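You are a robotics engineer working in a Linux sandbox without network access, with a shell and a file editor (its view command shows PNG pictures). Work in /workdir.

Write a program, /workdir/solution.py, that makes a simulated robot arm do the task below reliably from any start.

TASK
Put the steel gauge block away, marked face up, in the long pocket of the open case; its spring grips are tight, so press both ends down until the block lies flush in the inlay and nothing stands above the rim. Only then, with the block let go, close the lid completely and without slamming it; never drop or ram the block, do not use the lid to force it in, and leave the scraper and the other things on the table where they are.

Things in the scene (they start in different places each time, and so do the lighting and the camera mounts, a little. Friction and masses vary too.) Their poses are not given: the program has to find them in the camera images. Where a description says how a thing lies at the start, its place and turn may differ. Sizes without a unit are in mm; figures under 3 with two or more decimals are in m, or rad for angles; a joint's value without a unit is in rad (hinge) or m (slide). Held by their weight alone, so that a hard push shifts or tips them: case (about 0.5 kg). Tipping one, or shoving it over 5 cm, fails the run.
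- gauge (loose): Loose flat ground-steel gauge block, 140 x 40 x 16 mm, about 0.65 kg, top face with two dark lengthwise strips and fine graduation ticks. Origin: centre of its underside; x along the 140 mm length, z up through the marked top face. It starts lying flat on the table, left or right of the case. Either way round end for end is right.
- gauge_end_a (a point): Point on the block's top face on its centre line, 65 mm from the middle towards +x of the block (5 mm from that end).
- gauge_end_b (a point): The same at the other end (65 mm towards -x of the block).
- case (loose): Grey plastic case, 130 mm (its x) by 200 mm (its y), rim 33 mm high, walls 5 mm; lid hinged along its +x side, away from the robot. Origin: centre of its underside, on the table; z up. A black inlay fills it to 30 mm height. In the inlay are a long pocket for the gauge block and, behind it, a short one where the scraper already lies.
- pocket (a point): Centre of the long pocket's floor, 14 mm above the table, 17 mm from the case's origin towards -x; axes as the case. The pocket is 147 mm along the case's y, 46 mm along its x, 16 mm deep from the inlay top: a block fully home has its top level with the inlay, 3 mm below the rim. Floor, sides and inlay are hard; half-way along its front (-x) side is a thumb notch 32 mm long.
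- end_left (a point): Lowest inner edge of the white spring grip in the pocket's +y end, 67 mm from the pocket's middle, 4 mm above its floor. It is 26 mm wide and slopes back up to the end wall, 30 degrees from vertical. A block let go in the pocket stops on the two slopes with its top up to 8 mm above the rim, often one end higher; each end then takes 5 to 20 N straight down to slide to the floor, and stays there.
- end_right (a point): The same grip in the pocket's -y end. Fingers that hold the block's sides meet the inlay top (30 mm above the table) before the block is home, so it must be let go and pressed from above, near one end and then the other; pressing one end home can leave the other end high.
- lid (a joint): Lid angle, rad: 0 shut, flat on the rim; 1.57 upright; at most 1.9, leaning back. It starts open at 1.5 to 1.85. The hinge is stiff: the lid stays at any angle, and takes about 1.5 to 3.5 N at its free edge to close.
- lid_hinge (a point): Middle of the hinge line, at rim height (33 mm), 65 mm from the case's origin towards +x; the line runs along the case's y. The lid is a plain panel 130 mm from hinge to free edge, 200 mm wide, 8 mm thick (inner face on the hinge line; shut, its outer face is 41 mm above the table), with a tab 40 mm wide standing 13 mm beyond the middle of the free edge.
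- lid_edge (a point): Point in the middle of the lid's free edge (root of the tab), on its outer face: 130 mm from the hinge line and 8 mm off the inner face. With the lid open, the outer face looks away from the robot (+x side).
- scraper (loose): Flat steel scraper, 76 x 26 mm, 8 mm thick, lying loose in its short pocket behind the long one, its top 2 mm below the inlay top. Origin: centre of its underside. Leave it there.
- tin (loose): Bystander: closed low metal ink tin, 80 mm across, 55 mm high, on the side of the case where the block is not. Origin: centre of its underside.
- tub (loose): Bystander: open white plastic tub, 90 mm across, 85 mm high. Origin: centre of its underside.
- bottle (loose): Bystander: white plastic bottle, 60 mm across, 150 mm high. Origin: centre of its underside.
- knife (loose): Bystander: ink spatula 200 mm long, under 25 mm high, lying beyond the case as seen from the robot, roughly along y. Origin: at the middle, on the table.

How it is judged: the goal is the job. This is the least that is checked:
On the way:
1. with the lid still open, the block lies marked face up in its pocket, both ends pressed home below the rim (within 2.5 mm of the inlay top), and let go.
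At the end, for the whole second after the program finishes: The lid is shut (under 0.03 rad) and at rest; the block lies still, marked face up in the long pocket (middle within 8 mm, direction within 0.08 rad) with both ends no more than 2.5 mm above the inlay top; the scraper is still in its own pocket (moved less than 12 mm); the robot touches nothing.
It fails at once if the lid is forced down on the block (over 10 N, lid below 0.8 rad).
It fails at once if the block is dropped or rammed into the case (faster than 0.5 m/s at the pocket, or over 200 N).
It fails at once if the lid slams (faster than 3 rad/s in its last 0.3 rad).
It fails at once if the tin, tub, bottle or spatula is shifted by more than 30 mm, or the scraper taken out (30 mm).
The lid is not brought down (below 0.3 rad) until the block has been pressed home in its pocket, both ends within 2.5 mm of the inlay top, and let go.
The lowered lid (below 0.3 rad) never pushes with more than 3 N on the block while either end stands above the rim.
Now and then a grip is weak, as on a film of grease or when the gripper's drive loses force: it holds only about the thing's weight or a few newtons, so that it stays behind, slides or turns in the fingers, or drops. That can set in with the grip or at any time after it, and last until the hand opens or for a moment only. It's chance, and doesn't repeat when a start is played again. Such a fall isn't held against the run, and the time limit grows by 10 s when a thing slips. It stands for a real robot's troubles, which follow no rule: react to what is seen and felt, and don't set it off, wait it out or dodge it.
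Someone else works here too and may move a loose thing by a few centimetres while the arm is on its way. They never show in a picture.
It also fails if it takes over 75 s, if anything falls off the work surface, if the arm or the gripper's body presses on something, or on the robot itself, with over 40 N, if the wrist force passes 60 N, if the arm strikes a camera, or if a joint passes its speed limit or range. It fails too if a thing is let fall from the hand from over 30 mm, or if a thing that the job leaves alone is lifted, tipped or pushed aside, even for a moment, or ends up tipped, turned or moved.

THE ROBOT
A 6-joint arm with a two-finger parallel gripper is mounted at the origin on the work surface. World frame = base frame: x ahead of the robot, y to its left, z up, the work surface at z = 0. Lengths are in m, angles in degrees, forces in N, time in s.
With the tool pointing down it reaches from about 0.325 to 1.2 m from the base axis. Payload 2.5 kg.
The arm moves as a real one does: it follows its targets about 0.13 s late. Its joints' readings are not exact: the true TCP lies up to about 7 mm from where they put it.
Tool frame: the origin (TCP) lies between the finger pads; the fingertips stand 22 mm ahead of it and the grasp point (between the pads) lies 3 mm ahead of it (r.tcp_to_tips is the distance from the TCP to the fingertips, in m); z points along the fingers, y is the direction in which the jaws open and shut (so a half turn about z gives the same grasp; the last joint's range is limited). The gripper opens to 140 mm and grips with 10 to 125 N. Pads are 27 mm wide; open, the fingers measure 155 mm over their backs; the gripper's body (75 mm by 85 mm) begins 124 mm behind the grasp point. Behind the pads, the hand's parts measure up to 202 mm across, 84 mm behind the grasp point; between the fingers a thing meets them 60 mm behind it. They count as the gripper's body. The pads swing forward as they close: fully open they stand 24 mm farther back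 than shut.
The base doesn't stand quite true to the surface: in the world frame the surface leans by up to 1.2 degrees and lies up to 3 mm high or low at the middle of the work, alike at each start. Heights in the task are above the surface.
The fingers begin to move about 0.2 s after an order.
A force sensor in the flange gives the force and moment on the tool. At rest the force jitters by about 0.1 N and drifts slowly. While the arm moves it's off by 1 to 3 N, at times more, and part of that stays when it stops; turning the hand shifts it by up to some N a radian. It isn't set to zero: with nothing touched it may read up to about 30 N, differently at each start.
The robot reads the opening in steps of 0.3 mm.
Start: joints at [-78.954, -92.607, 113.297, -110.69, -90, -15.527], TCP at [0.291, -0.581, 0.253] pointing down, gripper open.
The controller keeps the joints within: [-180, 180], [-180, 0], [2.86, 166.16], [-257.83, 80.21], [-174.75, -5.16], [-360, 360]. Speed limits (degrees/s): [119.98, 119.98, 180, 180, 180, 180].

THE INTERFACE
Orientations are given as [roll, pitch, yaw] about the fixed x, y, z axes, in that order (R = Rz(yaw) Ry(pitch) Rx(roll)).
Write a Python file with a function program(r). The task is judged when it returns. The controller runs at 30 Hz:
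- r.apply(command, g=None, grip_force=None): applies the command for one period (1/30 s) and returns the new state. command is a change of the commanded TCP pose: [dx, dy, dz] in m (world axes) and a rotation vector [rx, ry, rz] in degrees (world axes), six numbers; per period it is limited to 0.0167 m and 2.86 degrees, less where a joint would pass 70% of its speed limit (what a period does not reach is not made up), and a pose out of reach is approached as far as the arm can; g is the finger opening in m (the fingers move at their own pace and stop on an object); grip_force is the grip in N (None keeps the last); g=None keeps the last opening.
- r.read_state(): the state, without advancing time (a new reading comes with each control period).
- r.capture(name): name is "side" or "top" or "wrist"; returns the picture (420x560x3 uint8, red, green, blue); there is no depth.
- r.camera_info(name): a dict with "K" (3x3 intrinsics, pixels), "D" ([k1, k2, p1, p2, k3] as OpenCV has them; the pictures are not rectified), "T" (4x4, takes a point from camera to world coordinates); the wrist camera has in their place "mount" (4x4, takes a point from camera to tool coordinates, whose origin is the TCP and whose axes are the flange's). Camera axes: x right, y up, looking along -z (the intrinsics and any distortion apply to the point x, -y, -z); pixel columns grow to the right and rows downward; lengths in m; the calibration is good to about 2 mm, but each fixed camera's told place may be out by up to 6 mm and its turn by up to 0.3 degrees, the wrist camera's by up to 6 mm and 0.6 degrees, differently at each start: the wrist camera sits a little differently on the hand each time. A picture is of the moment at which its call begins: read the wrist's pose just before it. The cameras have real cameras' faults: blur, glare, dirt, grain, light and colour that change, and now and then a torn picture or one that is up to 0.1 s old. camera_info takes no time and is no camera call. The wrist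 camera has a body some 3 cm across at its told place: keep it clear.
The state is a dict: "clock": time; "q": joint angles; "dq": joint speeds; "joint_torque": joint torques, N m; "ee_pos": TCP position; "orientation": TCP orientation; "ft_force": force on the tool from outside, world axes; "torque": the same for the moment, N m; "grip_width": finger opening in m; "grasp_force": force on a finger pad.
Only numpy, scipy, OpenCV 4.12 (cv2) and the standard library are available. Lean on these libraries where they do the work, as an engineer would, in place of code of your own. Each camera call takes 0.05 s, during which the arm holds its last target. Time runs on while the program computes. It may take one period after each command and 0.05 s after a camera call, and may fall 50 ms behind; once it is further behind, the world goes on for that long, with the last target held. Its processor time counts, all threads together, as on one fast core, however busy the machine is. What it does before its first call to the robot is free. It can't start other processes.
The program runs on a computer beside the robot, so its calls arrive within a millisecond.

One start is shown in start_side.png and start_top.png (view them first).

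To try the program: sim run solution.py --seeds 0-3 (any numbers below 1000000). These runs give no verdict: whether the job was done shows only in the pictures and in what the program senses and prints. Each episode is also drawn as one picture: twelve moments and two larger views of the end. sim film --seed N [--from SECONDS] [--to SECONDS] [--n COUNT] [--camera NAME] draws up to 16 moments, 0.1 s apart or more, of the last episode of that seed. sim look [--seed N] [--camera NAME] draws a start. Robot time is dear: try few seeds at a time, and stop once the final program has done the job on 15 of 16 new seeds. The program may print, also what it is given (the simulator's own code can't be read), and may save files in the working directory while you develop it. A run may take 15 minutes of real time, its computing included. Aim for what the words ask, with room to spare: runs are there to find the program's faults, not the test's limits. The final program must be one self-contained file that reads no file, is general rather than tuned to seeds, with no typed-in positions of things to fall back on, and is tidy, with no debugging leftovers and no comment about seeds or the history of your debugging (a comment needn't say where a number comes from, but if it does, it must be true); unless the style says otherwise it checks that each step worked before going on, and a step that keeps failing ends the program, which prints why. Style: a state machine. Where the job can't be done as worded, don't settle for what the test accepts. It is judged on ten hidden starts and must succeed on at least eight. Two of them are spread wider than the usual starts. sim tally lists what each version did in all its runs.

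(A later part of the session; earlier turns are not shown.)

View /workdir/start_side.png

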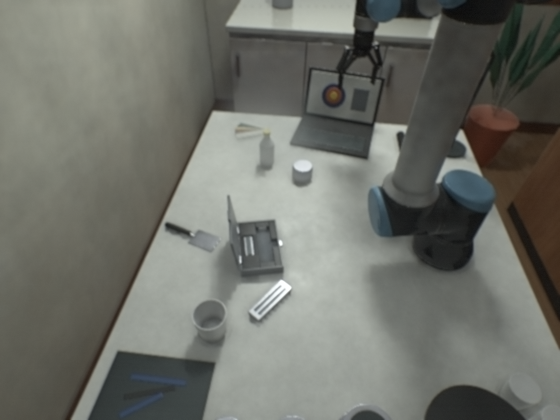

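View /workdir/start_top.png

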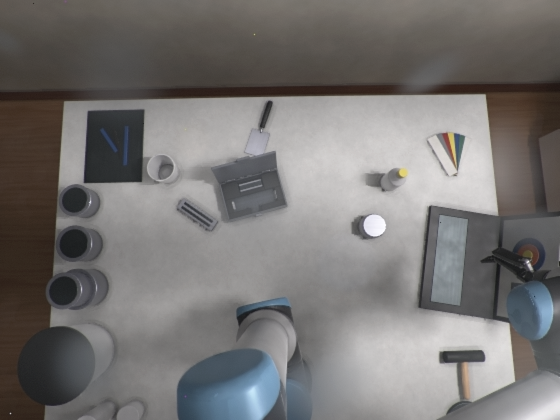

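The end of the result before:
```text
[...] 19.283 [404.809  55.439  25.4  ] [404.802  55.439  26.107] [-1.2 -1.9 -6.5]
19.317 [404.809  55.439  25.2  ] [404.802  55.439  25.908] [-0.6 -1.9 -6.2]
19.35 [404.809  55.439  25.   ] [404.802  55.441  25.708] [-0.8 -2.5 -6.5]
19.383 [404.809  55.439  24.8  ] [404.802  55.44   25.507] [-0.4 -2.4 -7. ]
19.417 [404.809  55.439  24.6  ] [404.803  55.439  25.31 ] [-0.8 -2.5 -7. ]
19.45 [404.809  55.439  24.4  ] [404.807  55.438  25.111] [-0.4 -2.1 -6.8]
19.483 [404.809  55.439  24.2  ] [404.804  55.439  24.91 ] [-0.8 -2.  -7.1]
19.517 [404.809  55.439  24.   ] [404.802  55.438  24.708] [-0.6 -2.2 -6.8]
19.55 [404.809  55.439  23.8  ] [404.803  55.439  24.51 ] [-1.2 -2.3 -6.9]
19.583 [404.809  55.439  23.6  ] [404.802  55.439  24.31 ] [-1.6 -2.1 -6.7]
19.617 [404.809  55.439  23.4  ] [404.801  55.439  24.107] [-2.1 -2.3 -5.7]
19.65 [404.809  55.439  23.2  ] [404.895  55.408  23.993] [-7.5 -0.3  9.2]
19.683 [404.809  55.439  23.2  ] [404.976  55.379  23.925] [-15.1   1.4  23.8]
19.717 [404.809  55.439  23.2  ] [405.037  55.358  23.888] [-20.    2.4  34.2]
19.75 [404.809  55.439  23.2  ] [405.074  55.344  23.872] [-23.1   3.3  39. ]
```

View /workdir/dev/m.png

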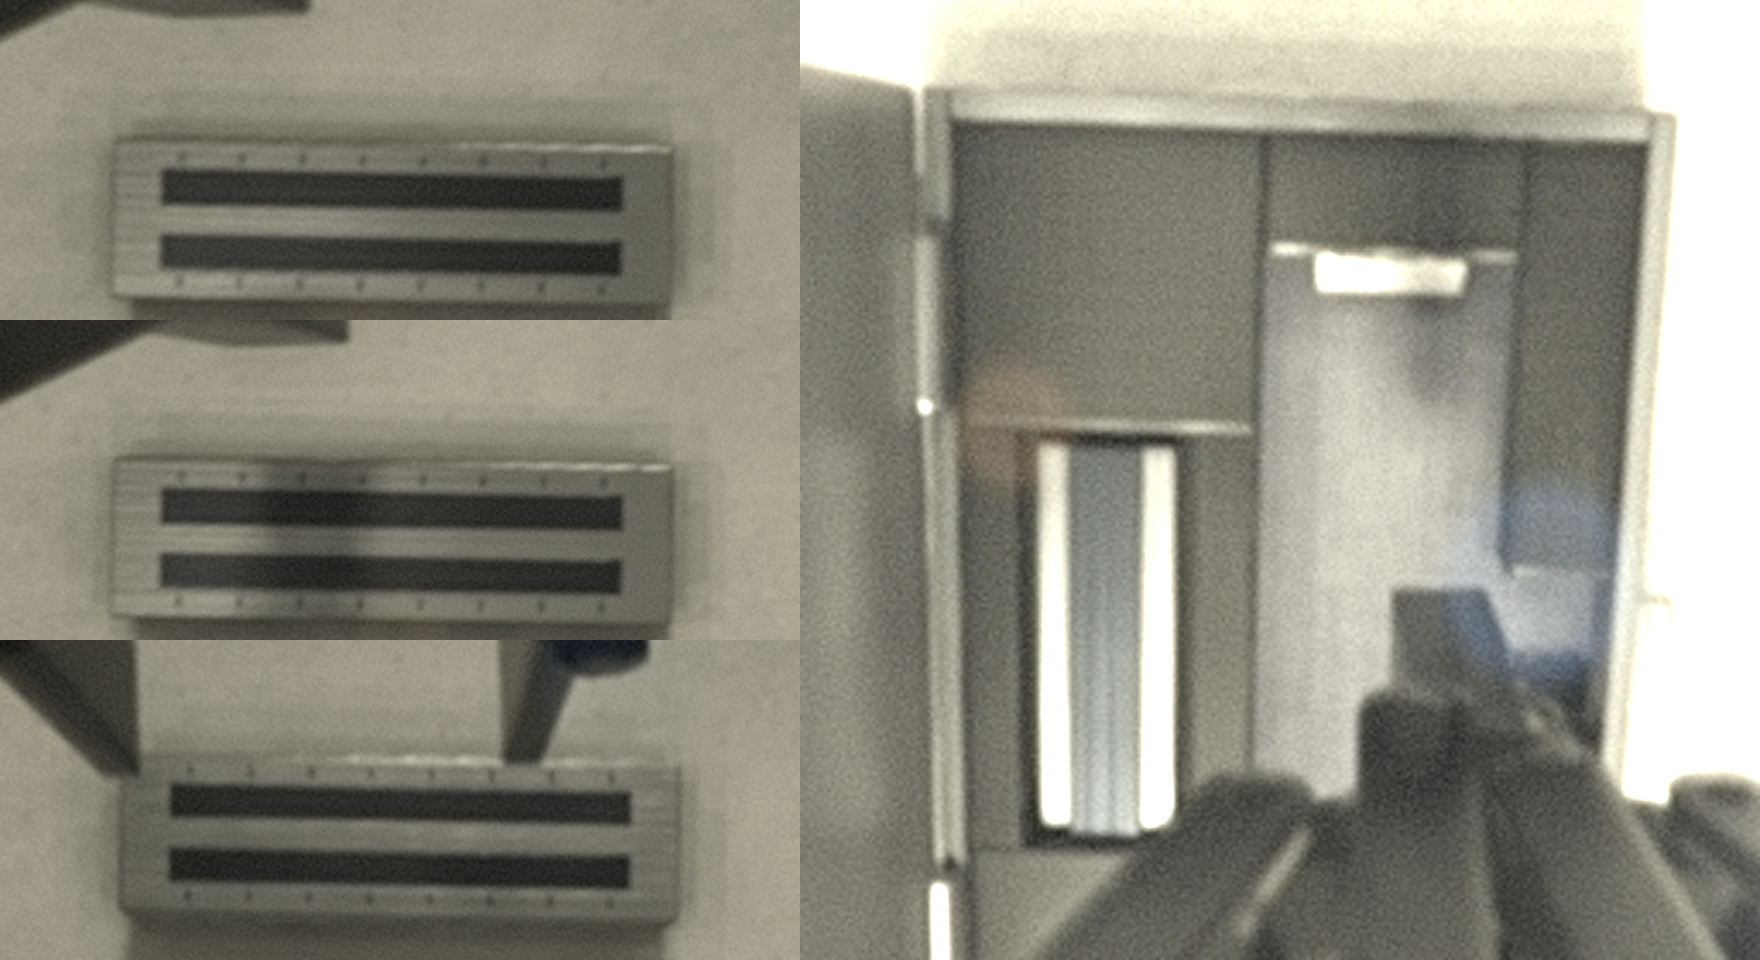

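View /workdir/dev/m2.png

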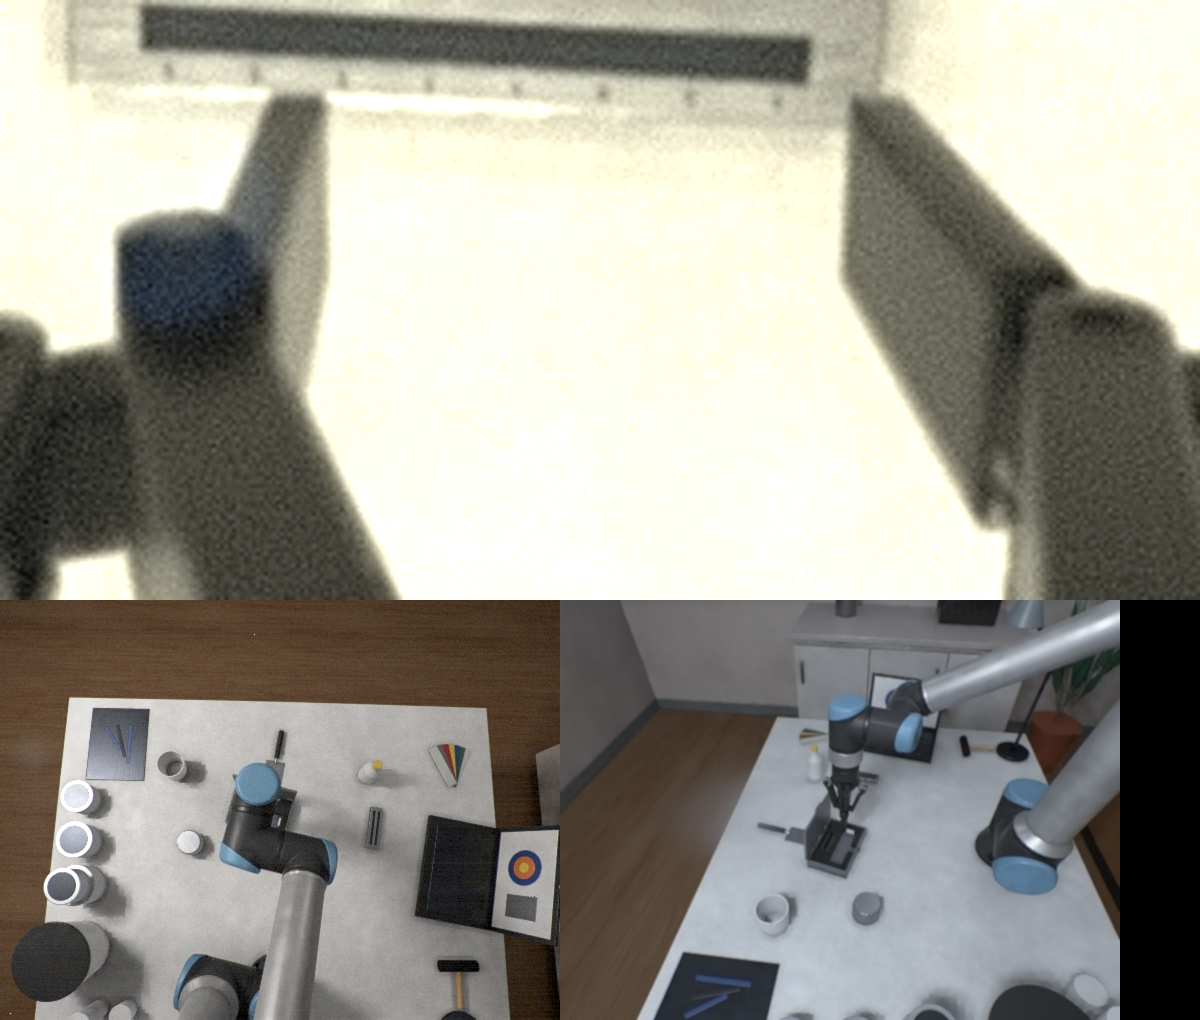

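```bash
cd /workdir; mkdir -p data/top; for i in $(seq 1 12); do cp pics/look_$i.png data/top/$((i+1)).png; done
for s in $(seq 14 49); do f=$(sim look --seed $s --camera top | sed 's/picture: //'); mv $f data/top/$s.png; done
python3 -c "
import cv2,numpy as np
ims=[cv2.imread(f'data/top/{i}.png') for i in range(14,50)]
ims=[i[90:310,115:445] for i in ims]
cv2.imwrite('dev/m.png',np.vstack([np.hstack(ims[i*6:i*6+6]) for i in range(6)]))"
```

View /workdir/dev/m.png

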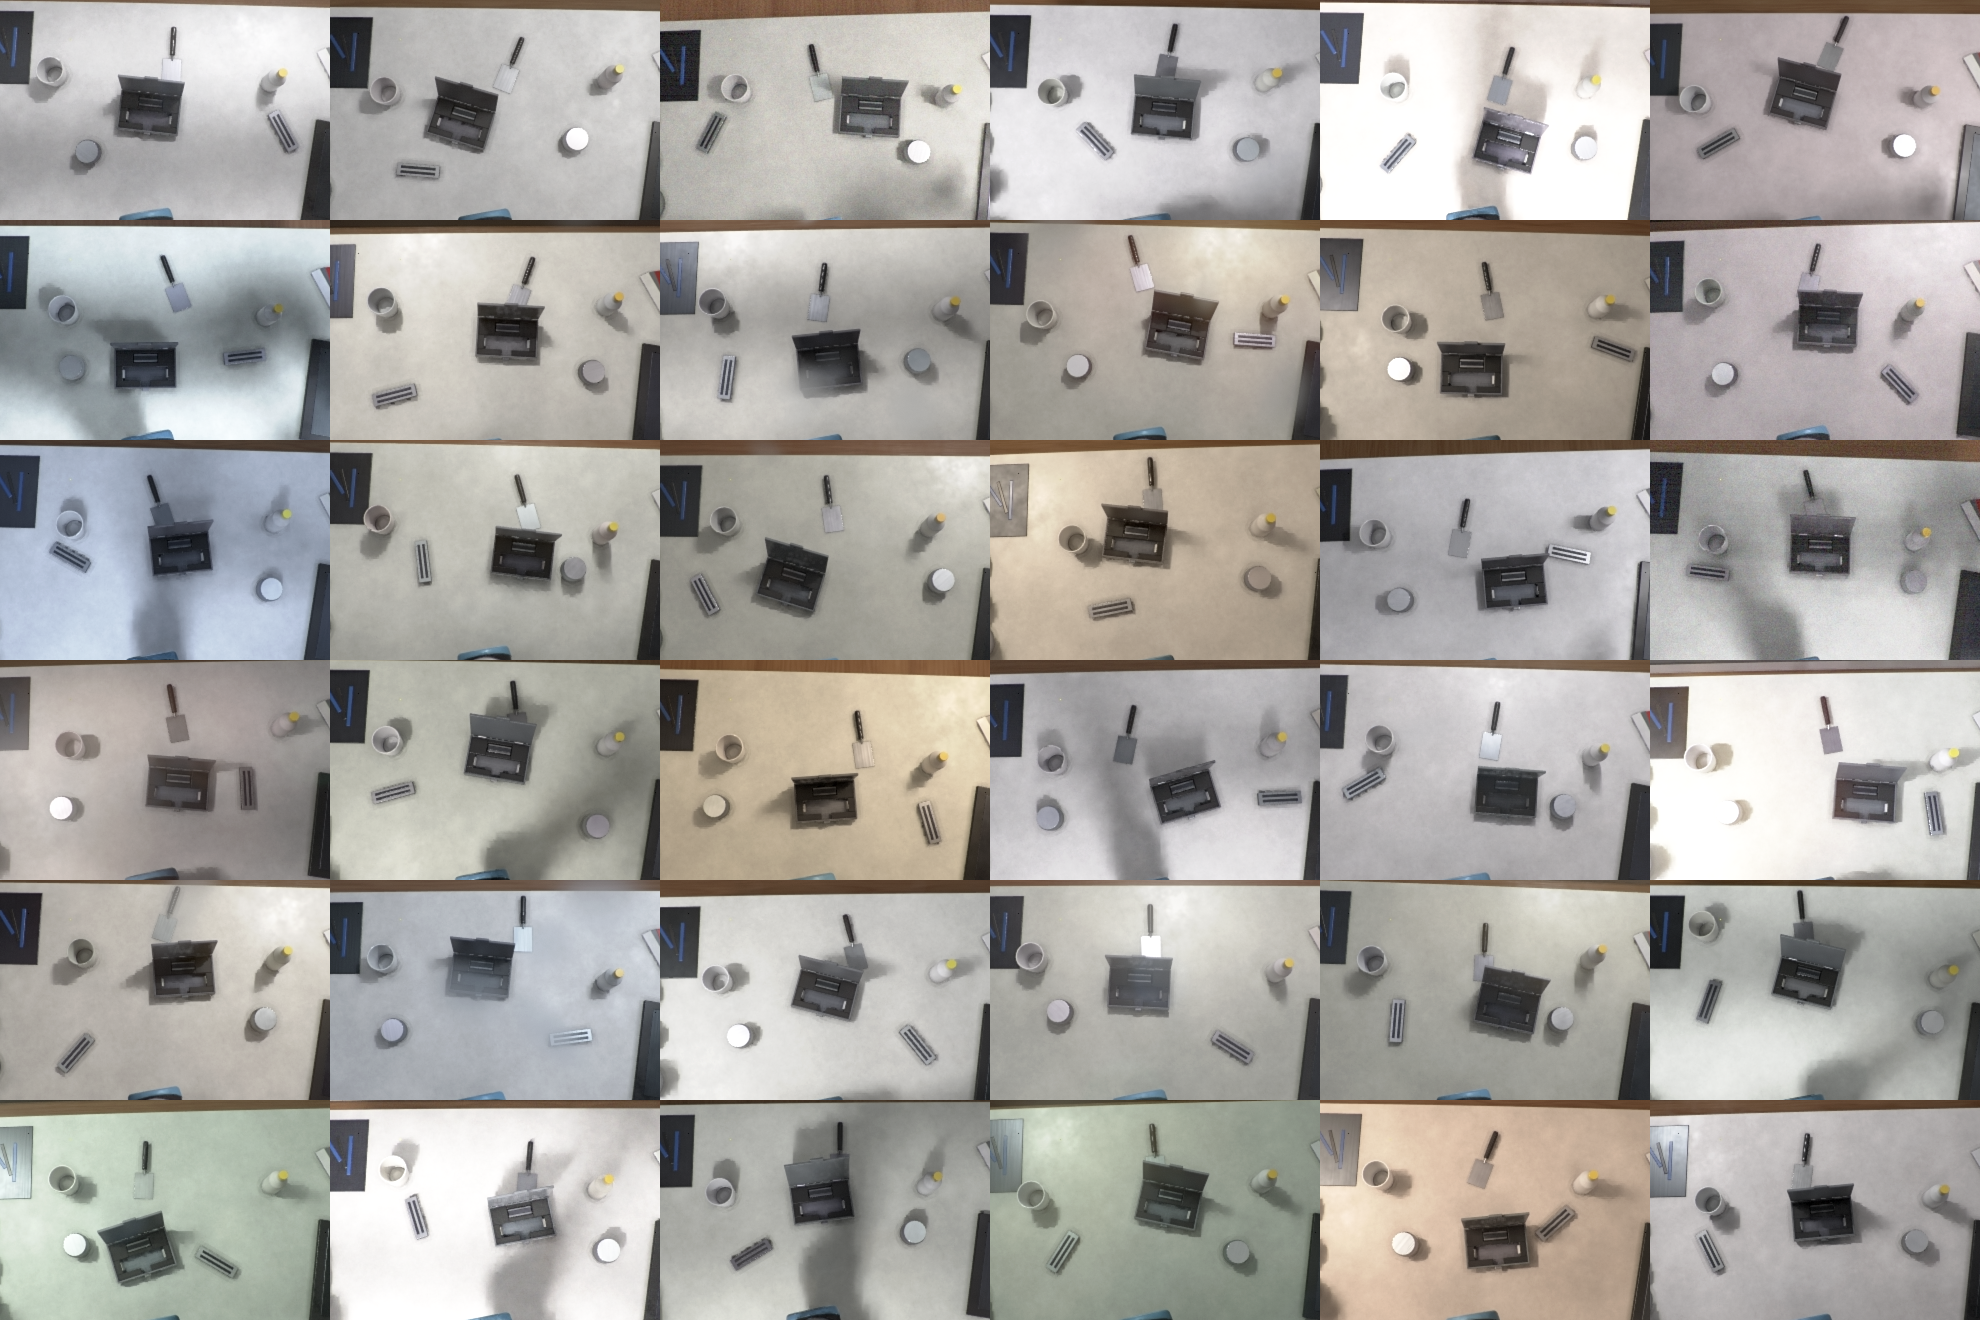

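```bash
cd /workdir; cat > dev/vision.py <<'E'
"""Put the gauge block away in its case, press it home and shut the lid.

Lengths are in metres, angles in radians and poses are 4x4 matrices, unless a
name or comment says otherwise. program() at the end runs the state machine.
"""
from collections import namedtuple

import cv2
import numpy as np
from scipy.optimize import least_squares
from scipy.spatial.transform import Rotation

cv2.setNumThreads(1)

MM = 1e-3
DEG = np.pi / 180
RATE = 30

# The block's frame is at the middle of its top face; the case's is as in the task.
BLOCK_HEIGHT = 16 * MM
RIM_Z = 33 * MM
INLAY_Z = 30 * MM
POCKET_X = -17 * MM
HINGE_X = 65 * MM
LID_THICKNESS = 8 * MM
FINGER_THICKNESS = 7.5 * MM


# ---------------------------------------------------------------- geometry

def pose(x=0.0, y=0.0, z=0.0, yaw=0.0):
    return offset([x, y, z, 0, 0, yaw])


def offset(v):
    """Pose from a translation followed by a rotation vector."""
    T = np.eye(4)
    T[:3, :3] = Rotation.from_rotvec(v[3:]).as_matrix()
    T[:3, 3] = v[:3]
    return T


def between(A, B):
    """Translation and rotation vector of B in the frame of A."""
    T = np.linalg.inv(A) @ B
    return np.r_[T[:3, 3], Rotation.from_matrix(T[:3, :3]).as_rotvec()]


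def transform(T, points):
    return np.asarray(points) @ T[:3, :3].T + T[:3, 3]


def yaw_of(T):
    return np.arctan2(T[1, 0], T[0, 0])


def wrap(angle, period=2 * np.pi):
    return (angle + period / 2) % period - period / 2


def tip_reach(opening):
    """Distance from the TCP to the fingertips, which swing back as they open."""
    return 22 * MM - 0.1 * (1 - np.sqrt(1 - (opening / 0.2 - 0.035) ** 2))


# ---------------------------------------------------------------- edge models

Model = namedtuple("Model", "points along bright")


def edge_model(edges, spacing=2.0):
    """Sample edges given as (start in mm, end in mm, direction of the brighter side)."""
    rows = []
    for a, b, bright in edges:
        a, b = np.array(a, float), np.array(b, float)
        length = np.linalg.norm(b - a)
        n = max(3, int(length / spacing))
        for u in (np.arange(n) + 0.5) / n:
            rows.append([(a + u * (b - a)) * MM, (b - a) / length, [*bright, 0]])
    return Model(*np.array(rows).transpose(1, 0, 2))


def dark_rectangle(x0, x1, y0, y1, z):
    """Edges of a dark patch in the order -x, +x, -y, +y."""
    return [((x0, y0, z), (x0, y1, z), (-1, 0)), ((x1, y0, z), (x1, y1, z), (1, 0)),
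            ((x0, y0, z), (x1, y0, z), (0, -1)), ((x0, y1, z), (x1, y1, z), (0, 1))]


def bright_rectangle(*bounds):
    return [(a, b, (-u, -v)) for a, b, (u, v) in dark_rectangle(*bounds)]


def finger_model(opening):
    """Outline of the two pads as the wrist camera sees it, in the tool frame."""
    z = tip_reach(opening) / MM
    edges = []
    for side in (-1, 1):
        inner = side * opening / MM / 2
        outer = inner + side * FINGER_THICKNESS / MM
        edges += [((-12, inner, z), (12, inner, z), (0, -side)),
                  ((13.5, inner + side, z), (13.5, outer - side, z), (1, 0)),
                  ((13.5, outer, z - 2), (13.5, outer, z - 35), (0, side))]
    return edge_model(edges, spacing=0.8)


STRIPS = dark_rectangle(-57.4, 57.4, 4, 12, 0) + dark_rectangle(-57.4, 57.4, -12, -4, 0)
BLOCK = edge_model(STRIPS, spacing=1.5)
OUTLINE = dark_rectangle(-65, 65, -100, 100, 33)
RIM = dark_rectangle(-60, 60, -95, 95, 33)
POCKET = [((6, -70, 14), (6, 70, 14), (-1, 0)), ((-40, 18, 14), (-40, 70, 14), (1, 0)),
          ((-40, -70, 14), (-40, -18, 14), (1, 0))]
GRIPS = [edge for s in (-1, 1) for edge in (
    ((-29, 67 * s, 18), (-5, 67 * s, 18), (0, s)),
    ((-30, 68 * s, 19.7), (-30, 73 * s, 28.4), (1, 0)),
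    ((-4, 68 * s, 19.7), (-4, 73 * s, 28.4), (-1, 0)))]
CASE_FAR = edge_model([OUTLINE[0], *OUTLINE[2:], *bright_rectangle(-40, 6, -73, 73, 30)])
CASE_NEAR = edge_model([OUTLINE[0], *OUTLINE[2:], *RIM, *POCKET, *GRIPS])


# ---------------------------------------------------------------- vision

Match = namedtuple("Match", "pose score")


class View:
    """A picture with its camera pose, and a mask of the pixels that the hand leaves free."""

    def __init__(self, picture, info, camera):
        self.picture = picture
        self.grey = np.log(cv2.GaussianBlur(picture.mean(2, dtype=np.float32), (0, 0), 0.8) + 20)
        self.K, self.D = info["K"], info["D"]
        self.from_world = np.diag([1, -1, -1, 1]) @ np.linalg.inv(camera)
        self.free = np.ones(self.grey.shape, np.float32)

    def project(self, points):
        local = transform(self.from_world, points).reshape(-1, 1, 3)
        pixels = cv2.projectPoints(local, np.zeros(3), np.zeros(3), self.K, self.D)[0]
        return pixels.reshape(*np.shape(points)[:-1], 2)

    def hide(self, corners):
        hull = cv2.convexHull(np.int32(self.project(corners).round()))
        cv2.fillConvexPoly(self.free, hull, 0)
        cv2.polylines(self.free, [hull], True, 0, 7)

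    def rectifier(self, corner, shape, step):
        """Maps for cv2.remap onto a level grid: columns along x, rows along y."""
        K = np.array([[1 / step, 0, 0], [0, 1 / step, 0], [0, 0, 1]])
        plane = (self.from_world @ pose(*corner))[:3, [0, 1, 3]]
        return cv2.initUndistortRectifyMap(self.K, self.D, np.linalg.inv(plane), K,
                                           shape[::-1], cv2.CV_32FC1)

    def search(self, model, centre, span, yaws, step, peaks=1):
        """Best level poses of a model within span of centre, by matching edge directions."""
        margin = int(np.linalg.norm(model.points[:, :2], axis=1).max() / step) + 3
        half = np.ceil(np.broadcast_to(span, 2) / step).astype(int)
        height = np.median(model.points[:, 2])
        corner = np.r_[centre[:2] - (half + margin) * step, centre[2] + height]
        maps = self.rectifier(corner, tuple(2 * (half + margin)[::-1] + 1), step)
        flat = cv2.remap(self.grey, *maps, cv2.INTER_LINEAR, borderMode=cv2.BORDER_REPLICATE)
        slope = np.dstack([cv2.Sobel(flat, -1, 1, 0), cv2.Sobel(flat, -1, 0, 1)]) / 8
        free = cv2.remap(self.free, *maps, cv2.INTER_NEAREST)
        slope *= (free / (cv2.magnitude(slope[..., 0], slope[..., 1]) + 0.03))[..., None]
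        scores = []
        for yaw in yaws:
            turn = pose(yaw=yaw)
            cells = np.rint(transform(turn, model.points)[:, :2] / step).astype(int) + margin
            template = np.zeros((2 * margin + 1, 2 * margin + 1, 2), np.float32)
            np.add.at(template, (cells[:, 1], cells[:, 0]), transform(turn, model.bright)[:, :2])
            scores.append(cv2.matchTemplate(slope, template / len(cells), cv2.TM_CCORR))
        best, which = np.max(scores, 0), np.argmax(scores, 0)
        matches = []
        for _ in range(peaks):
            _, score, _, (col, row) = cv2.minMaxLoc(best)
            xy = centre[:2] + (np.array([col, row]) - half) * step
            matches.append(Match(pose(*xy, centre[2], yaws[which[row, col]]), score))
            cv2.circle(best, (col, row), margin, -1, -1)
        return matches

    def find_edges(self, model, T, reach):
        """Look across each visible model edge for a step of the expected polarity.

        Returns the model points found, their pixels and edge normals, and how many were in view.
        """
        points = transform(T, model.points)
        pixels = self.project(points)
        tangent = self.project(transform(T, model.points + MM * model.along)) - pixels
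        bright = self.project(transform(T, model.points + MM * model.bright)) - pixels
        tangent /= np.linalg.norm(tangent, axis=1, keepdims=True)
        normal = tangent[:, ::-1] * [1, -1]
        normal *= np.sign((normal * bright).sum(1, keepdims=True))
        steps = np.arange(-reach - 1, reach + 1.25, 0.5)
        grid = np.float32(pixels[:, None] + steps[:, None] * normal[:, None])
        profile = np.mean([cv2.remap(self.grey, grid + np.float32(k * tangent[:, None]), None,
                                     cv2.INTER_LINEAR) for k in (-1, 0, 1)], 0)
        visible = cv2.remap(self.free, grid, None, cv2.INTER_NEAREST).min(1) > 0
        rise = np.exp(profile[:, 2:]) - np.exp(profile[:, :-2])
        rows = np.arange(len(rise))
        peak = rise[:, 1:-1].argmax(1) + 1
        left, top, right = (rise[rows, peak + k] for k in (-1, 0, 1))
        found = visible & (top > left) & (top >= right) & (top > 0.025 * np.exp(profile[rows, peak + 1]))
        shift = steps[peak + 1] + 0.25 * (right - left) / np.maximum(2 * top - left - right, 1e-6)
        return model.points[found], (pixels + shift[:, None] * normal)[found], normal[found], visible.sum()

    def fit(self, model, prior, spread, reaches=(5, 3, 2)):
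        """Refine a pose on the picture's edges. spread is the prior's uncertainty on its six
        axes; the score is the share of the edge points in view that agree with the result."""
        change = np.zeros(6)
        for reach in reaches:
            points, pixels, normal, in_view = self.find_edges(model, prior @ offset(change * spread), reach)
            if len(points) < 30:
                return Match(prior, 0.0)

            def misfit(v):
                across = ((self.project(transform(prior @ offset(v * spread), points)) - pixels) * normal).sum(1)
                return np.r_[across, np.repeat(v, 16) / 4]

            result = least_squares(misfit, change, loss="cauchy", f_scale=0.7, max_nfev=8)
            change = result.x
        agreeing = np.abs(result.fun[:len(points)]) < 1.2
        return Match(prior @ offset(change * spread), agreeing.sum() / in_view)

    def bystanders(self, centre, span):
        """Middles of the round bystanders (by their rims) and of the bottle (by its yellow cap)."""
        step = 2 * MM
        shape = tuple(np.int32(2 * np.array(span[::-1]) / step))
        corner = centre[:2] - span
        flat = cv2.remap(self.grey, *self.rectifier([*corner, 85 * MM], shape, step), cv2.INTER_LINEAR)
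        rays = np.arange(0, 2 * np.pi, 3 * DEG)
        slope = cv2.Sobel(flat, -1, 1, 0) + 1j * cv2.Sobel(flat, -1, 0, 1)
        direction = np.complex64(slope ** 2 / (np.abs(slope) ** 2 + 0.15 ** 2))
        ring = np.zeros((49, 49), np.complex64)
        for radius in (41 * MM, 43 * MM, 45 * MM):
            cells = np.rint(radius / step * np.array([np.sin(rays), np.cos(rays)])).astype(int) + 24
            ring[tuple(cells)] = np.exp(2j * rays)
        votes = cv2.matchTemplate(cv2.merge([direction.real, direction.imag]),
                                  cv2.merge([ring.real, ring.imag]), cv2.TM_CCORR)
        found = []
        for _ in range(2):
            cell = cv2.minMaxLoc(votes)[3]
            found.append(corner + (np.array(cell) + 24) * step)
            cv2.circle(votes, cell, 35, -1, -1)
        colour = cv2.remap(self.picture, *self.rectifier([*corner, 150 * MM], shape, step), cv2.INTER_LINEAR)
        colour = np.float32(colour)
        yellow = colour[..., :2].min(2) - colour[..., 2]
        spot = cv2.GaussianBlur(yellow, (0, 0), 3) - cv2.GaussianBlur(yellow, (0, 0), 10)
        return found + [corner + np.array(cv2.minMaxLoc(spot)[3]) * step]
E
cat > dev/t1.py <<'E'
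import sys,pickle,time,glob;sys.path.insert(0,'dev')
from vision import *
d=pickle.load(open(sorted(glob.glob('data/s_*'))[0],'rb'));info=d['top'][1]
ims=[]
for s in range(2,50):
    im=cv2.imread(f'data/top/{s}.png')[...,::-1].copy()
    v=View(im,info,info['T']);t=time.time()
    c=v.search(CASE_FAR,np.array([.58,0,0]),(.25,.4),np.arange(-48,49,4)*DEG,3*MM,2)
    b=v.search(BLOCK,np.array([.55,0,.016]),(.27,.55),np.arange(0,180,5)*DEG,2.5*MM,2)
    o=v.bystanders(np.array([.6,0]),(.3,.56))
    print(s,'case %.2f %.2f block %.2f %.2f  t=%.2f'%(c[0].score,c[1].score,b[0].score,b[1].score,time.time()-t),c[0].pose[:2,3].round(3),round(yaw_of(c[0].pose)/DEG),b[0].pose[:2,3].round(3))
    im=im[...,::-1].copy()
    for m,T in((CASE_FAR,c[0].pose),(BLOCK,b[0].pose)):
        for p in v.project(transform(T,m.points[::3])):im[int(round(p[1])),int(round(p[0]))]=(0,0,255)
    for p,z in zip(o,(.085,.085,.15)):cv2.circle(im,tuple(v.project(np.array([[*p,z]]))[0].round().astype(int).tolist()),3,(255,0,0) if z<.1 else (0,160,0),-1)
    ims.append(im[90:310,115:445])
cv2.imwrite('dev/m.png',np.vstack([np.hstack(ims[i*6:i*6+6]) for i in range(8)]))
E
python3 dev/t1.py
```

View /workdir/dev/m.png

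```text
2 case 0.64 0.34 block 0.80 0.54  t=1.56 [0.547 0.072] -16 [ 0.473 -0.29 ]
3 case 0.59 0.29 block 0.77 0.52  t=1.44 [ 0.571 -0.114] 0 [ 0.485 -0.358]
4 case 0.71 0.22 block 0.77 0.53  t=1.33 [ 0.43  -0.108] -16 [0.455 0.415]
5 case 0.69 0.33 block 0.77 0.50  t=1.52 [0.637 0.051] -8 [ 0.525 -0.32 ]
6 case 0.77 0.29 block 0.80 0.57  t=1.41 [0.619 0.09 ] -8 [ 0.5  -0.29]
7 case 0.56 0.28 block 0.80 0.52  t=1.49 [ 0.595 -0.048] -12 [0.415 0.262]
8 case 0.76 0.30 block 0.82 0.57  t=1.36 [0.433 0.195] 8 [ 0.413 -0.238]
9 case 0.68 0.25 block 0.78 0.53  t=1.81 [0.529 0.006] 8 [ 0.528 -0.358]
10 case 0.70 0.26 block 0.77 0.43  t=1.41 [0.655 0.162] -20 [ 0.513 -0.235]
11 case 0.66 0.27 block 0.75 0.43  t=2.00 [ 0.478 -0.123] -16 [0.468 0.212]
12 case 0.58 0.29 block 0.79 0.50  t=1.56 [ 0.484 -0.009] -12 [0.555 0.222]
13 case 0.66 0.21 block 0.77 0.51  t=1.35 [0.481 0.072] -8 [0.488 0.39 ]
14 case 0.57 0.21 block 0.79 0.44  t=1.47 [0.583 0.063] -8 [ 0.513 -0.38 ]
15 case 0.59 0.25 block 0.82 0.53  t=2.24 [0.538 0.126] -20 [0.395 0.268]
16 case 0.59 0.25 block 0.79 0.53  t=1.43 [ 0.565 -0.138] -4 [0.525 0.392]
17 case 0.74 0.29 block 0.78 0.50  t=2.37 [ 0.565 -0.015] -8 [0.49  0.212]
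18 case 0.74 0.25 block 0.76 0.54  t=1.51 [ 0.469 -0.057] -16 [0.45  0.302]
19 case 0.66 0.27 block 0.79 0.50  t=1.32 [0.61  0.051] -16 [0.485 0.332]
20 case 0.73 0.31 block 0.80 0.58  t=1.41 [0.466 0.078] 0 [ 0.495 -0.25 ]
21 case 0.66 0.25 block 0.80 0.48  t=2.08 [ 0.562 -0.027] -4 [0.38  0.345]
22 case 0.47 0.22 block 0.80 0.43  t=1.41 [0.469 0.   ] 4 [0.438 0.34 ]
23 case 0.53 0.26 block 0.79 0.50  t=1.54 [ 0.559 -0.06 ] -12 [ 0.55 -0.32]
24 case 0.60 0.30 block 0.81 0.51  t=1.40 [0.436 0.051] 0 [ 0.518 -0.418]
25 case 0.60 0.27 block 0.78 0.42  t=1.45 [ 0.577 -0.021] -4 [ 0.408 -0.262]
26 case 0.71 0.35 block 0.80 0.53  t=1.38 [ 0.577 -0.039] 4 [0.572 0.332]
27 case 0.68 0.22 block 0.79 0.55  t=1.44 [ 0.562 -0.078] -8 [0.558 0.252]
28 case 0.56 0.27 block 0.81 0.50  t=1.38 [0.469 0.129] -16 [0.45  0.413]
29 case 0.56 0.25 block 0.81 0.43  t=1.55 [0.619 0.081] -4 [0.4   0.162]
30 case 0.66 0.30 block 0.81 0.55  t=1.41 [ 0.466 -0.084] 4 [ 0.572 -0.268]
31 case 0.73 0.33 block 0.80 0.57  t=1.52 [ 0.574 -0.003] -4 [0.523 0.372]
32 case 0.67 0.30 block 0.77 0.45  t=1.25 [ 0.523 -0.027] -4 [ 0.523 -0.26 ]
33 case 0.73 0.30 block 0.79 0.47  t=1.22 [0.625 0.003] -12 [0.52  0.355]
34 case 0.64 0.23 block 0.79 0.54  t=1.41 [0.49  0.012] 4 [ 0.408 -0.33 ]
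35 case 0.72 0.30 block 0.80 0.47  t=1.30 [ 0.502 -0.084] 16 [ 0.488 -0.4  ]
36 case 0.56 0.22 block 0.81 0.37  t=1.33 [ 0.505 -0.057] -4 [0.552 0.42 ]
37 case 0.70 0.27 block 0.80 0.50  t=1.45 [ 0.484 -0.147] -8 [ 0.438 -0.378]
38 case 0.57 0.26 block 0.79 0.50  t=1.43 [ 0.637 -0.051] 4 [0.388 0.308]
39 case 0.40 0.21 block 0.64 0.38  t=1.41 [0.628 0.06 ] -8 [ 0.428 -0.235]
40 case 0.64 0.22 block 0.78 0.52  t=1.41 [0.574 0.012] -16 [ 0.403 -0.288]
41 case 0.49 0.24 block 0.78 0.37  t=1.44 [0.568 0.066] -4 [ 0.395 -0.24 ]
42 case 0.47 0.21 block 0.82 0.44  t=1.20 [ 0.517 -0.057] -12 [0.493 0.305]
43 case 0.74 0.25 block 0.77 0.52  t=1.39 [0.616 0.042] -16 [0.562 0.368]
44 case 0.53 0.26 block 0.82 0.52  t=1.41 [0.43 0.09] 16 [ 0.413 -0.155]
45 case 0.67 0.27 block 0.78 0.49  t=1.48 [ 0.55  -0.075] 8 [0.572 0.278]
46 case 0.73 0.25 block 0.70 0.49  t=1.38 [0.619 0.024] 8 [0.448 0.258]
47 case 0.48 0.23 block 0.78 0.48  t=1.45 [ 0.592 -0.027] -12 [0.458 0.32 ]
48 case 0.63 0.31 block 0.80 0.48  t=1.39 [ 0.472 -0.021] 4 [ 0.543 -0.222]
49 case 0.57 0.23 block 0.80 0.56  t=1.41 [ 0.565 -0.012] 4 [0.46  0.362]
```

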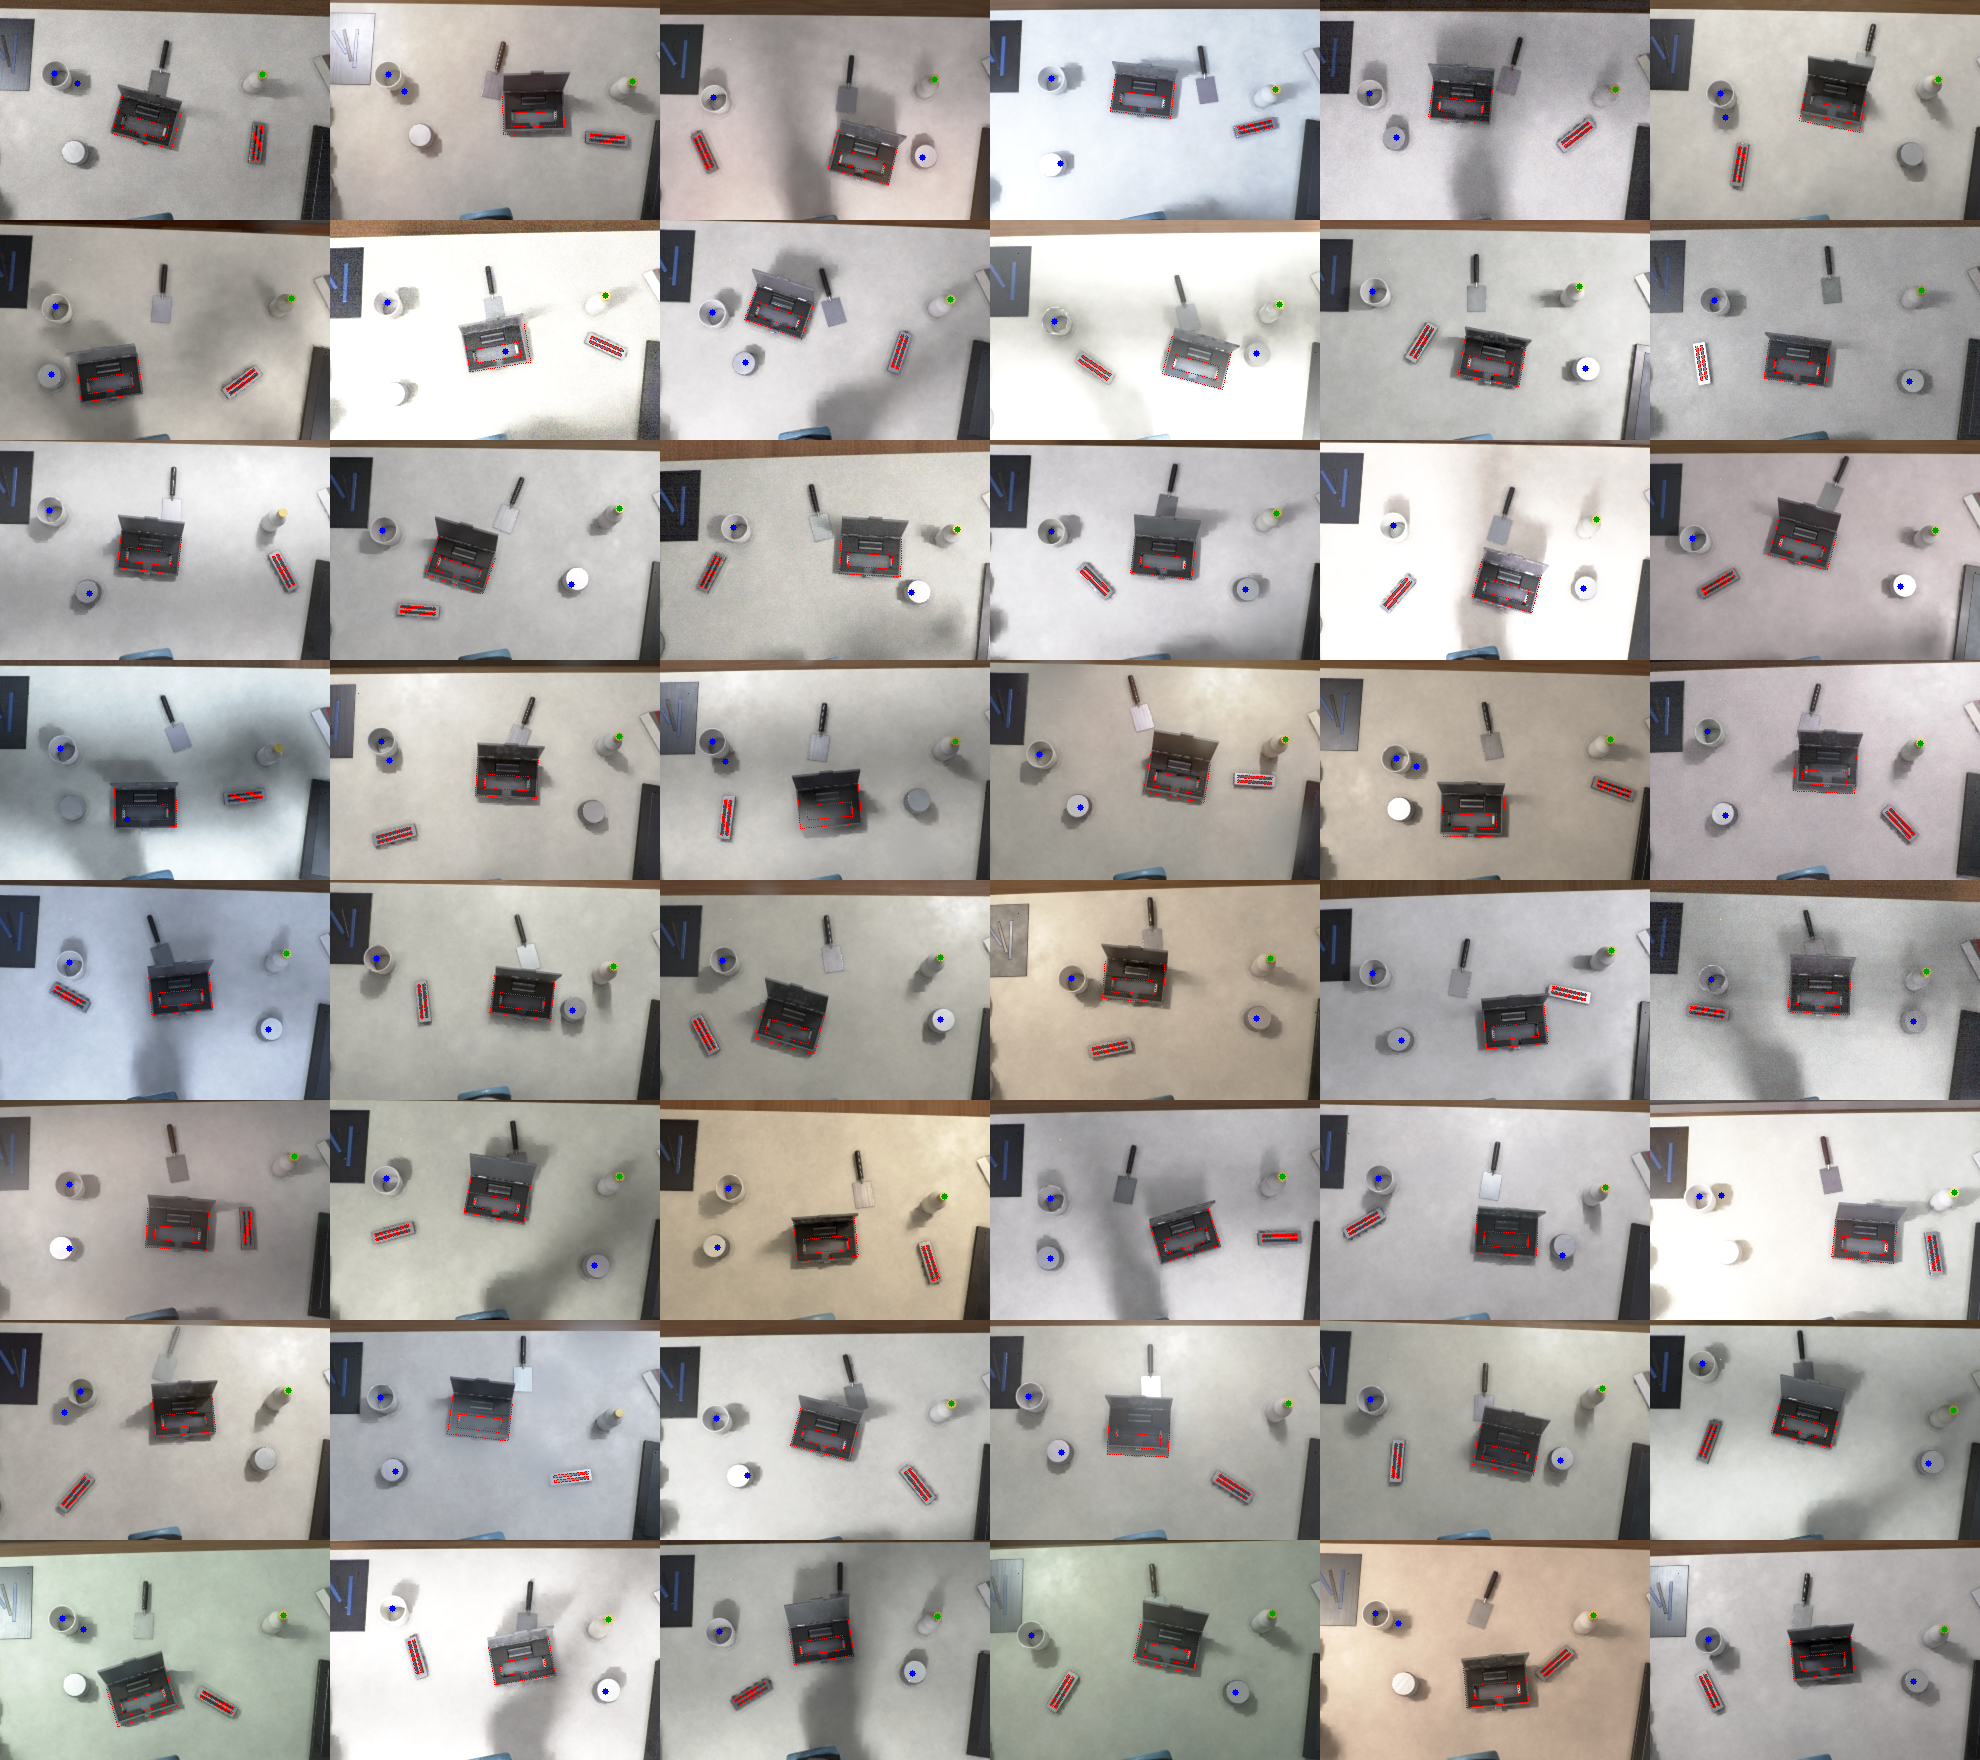

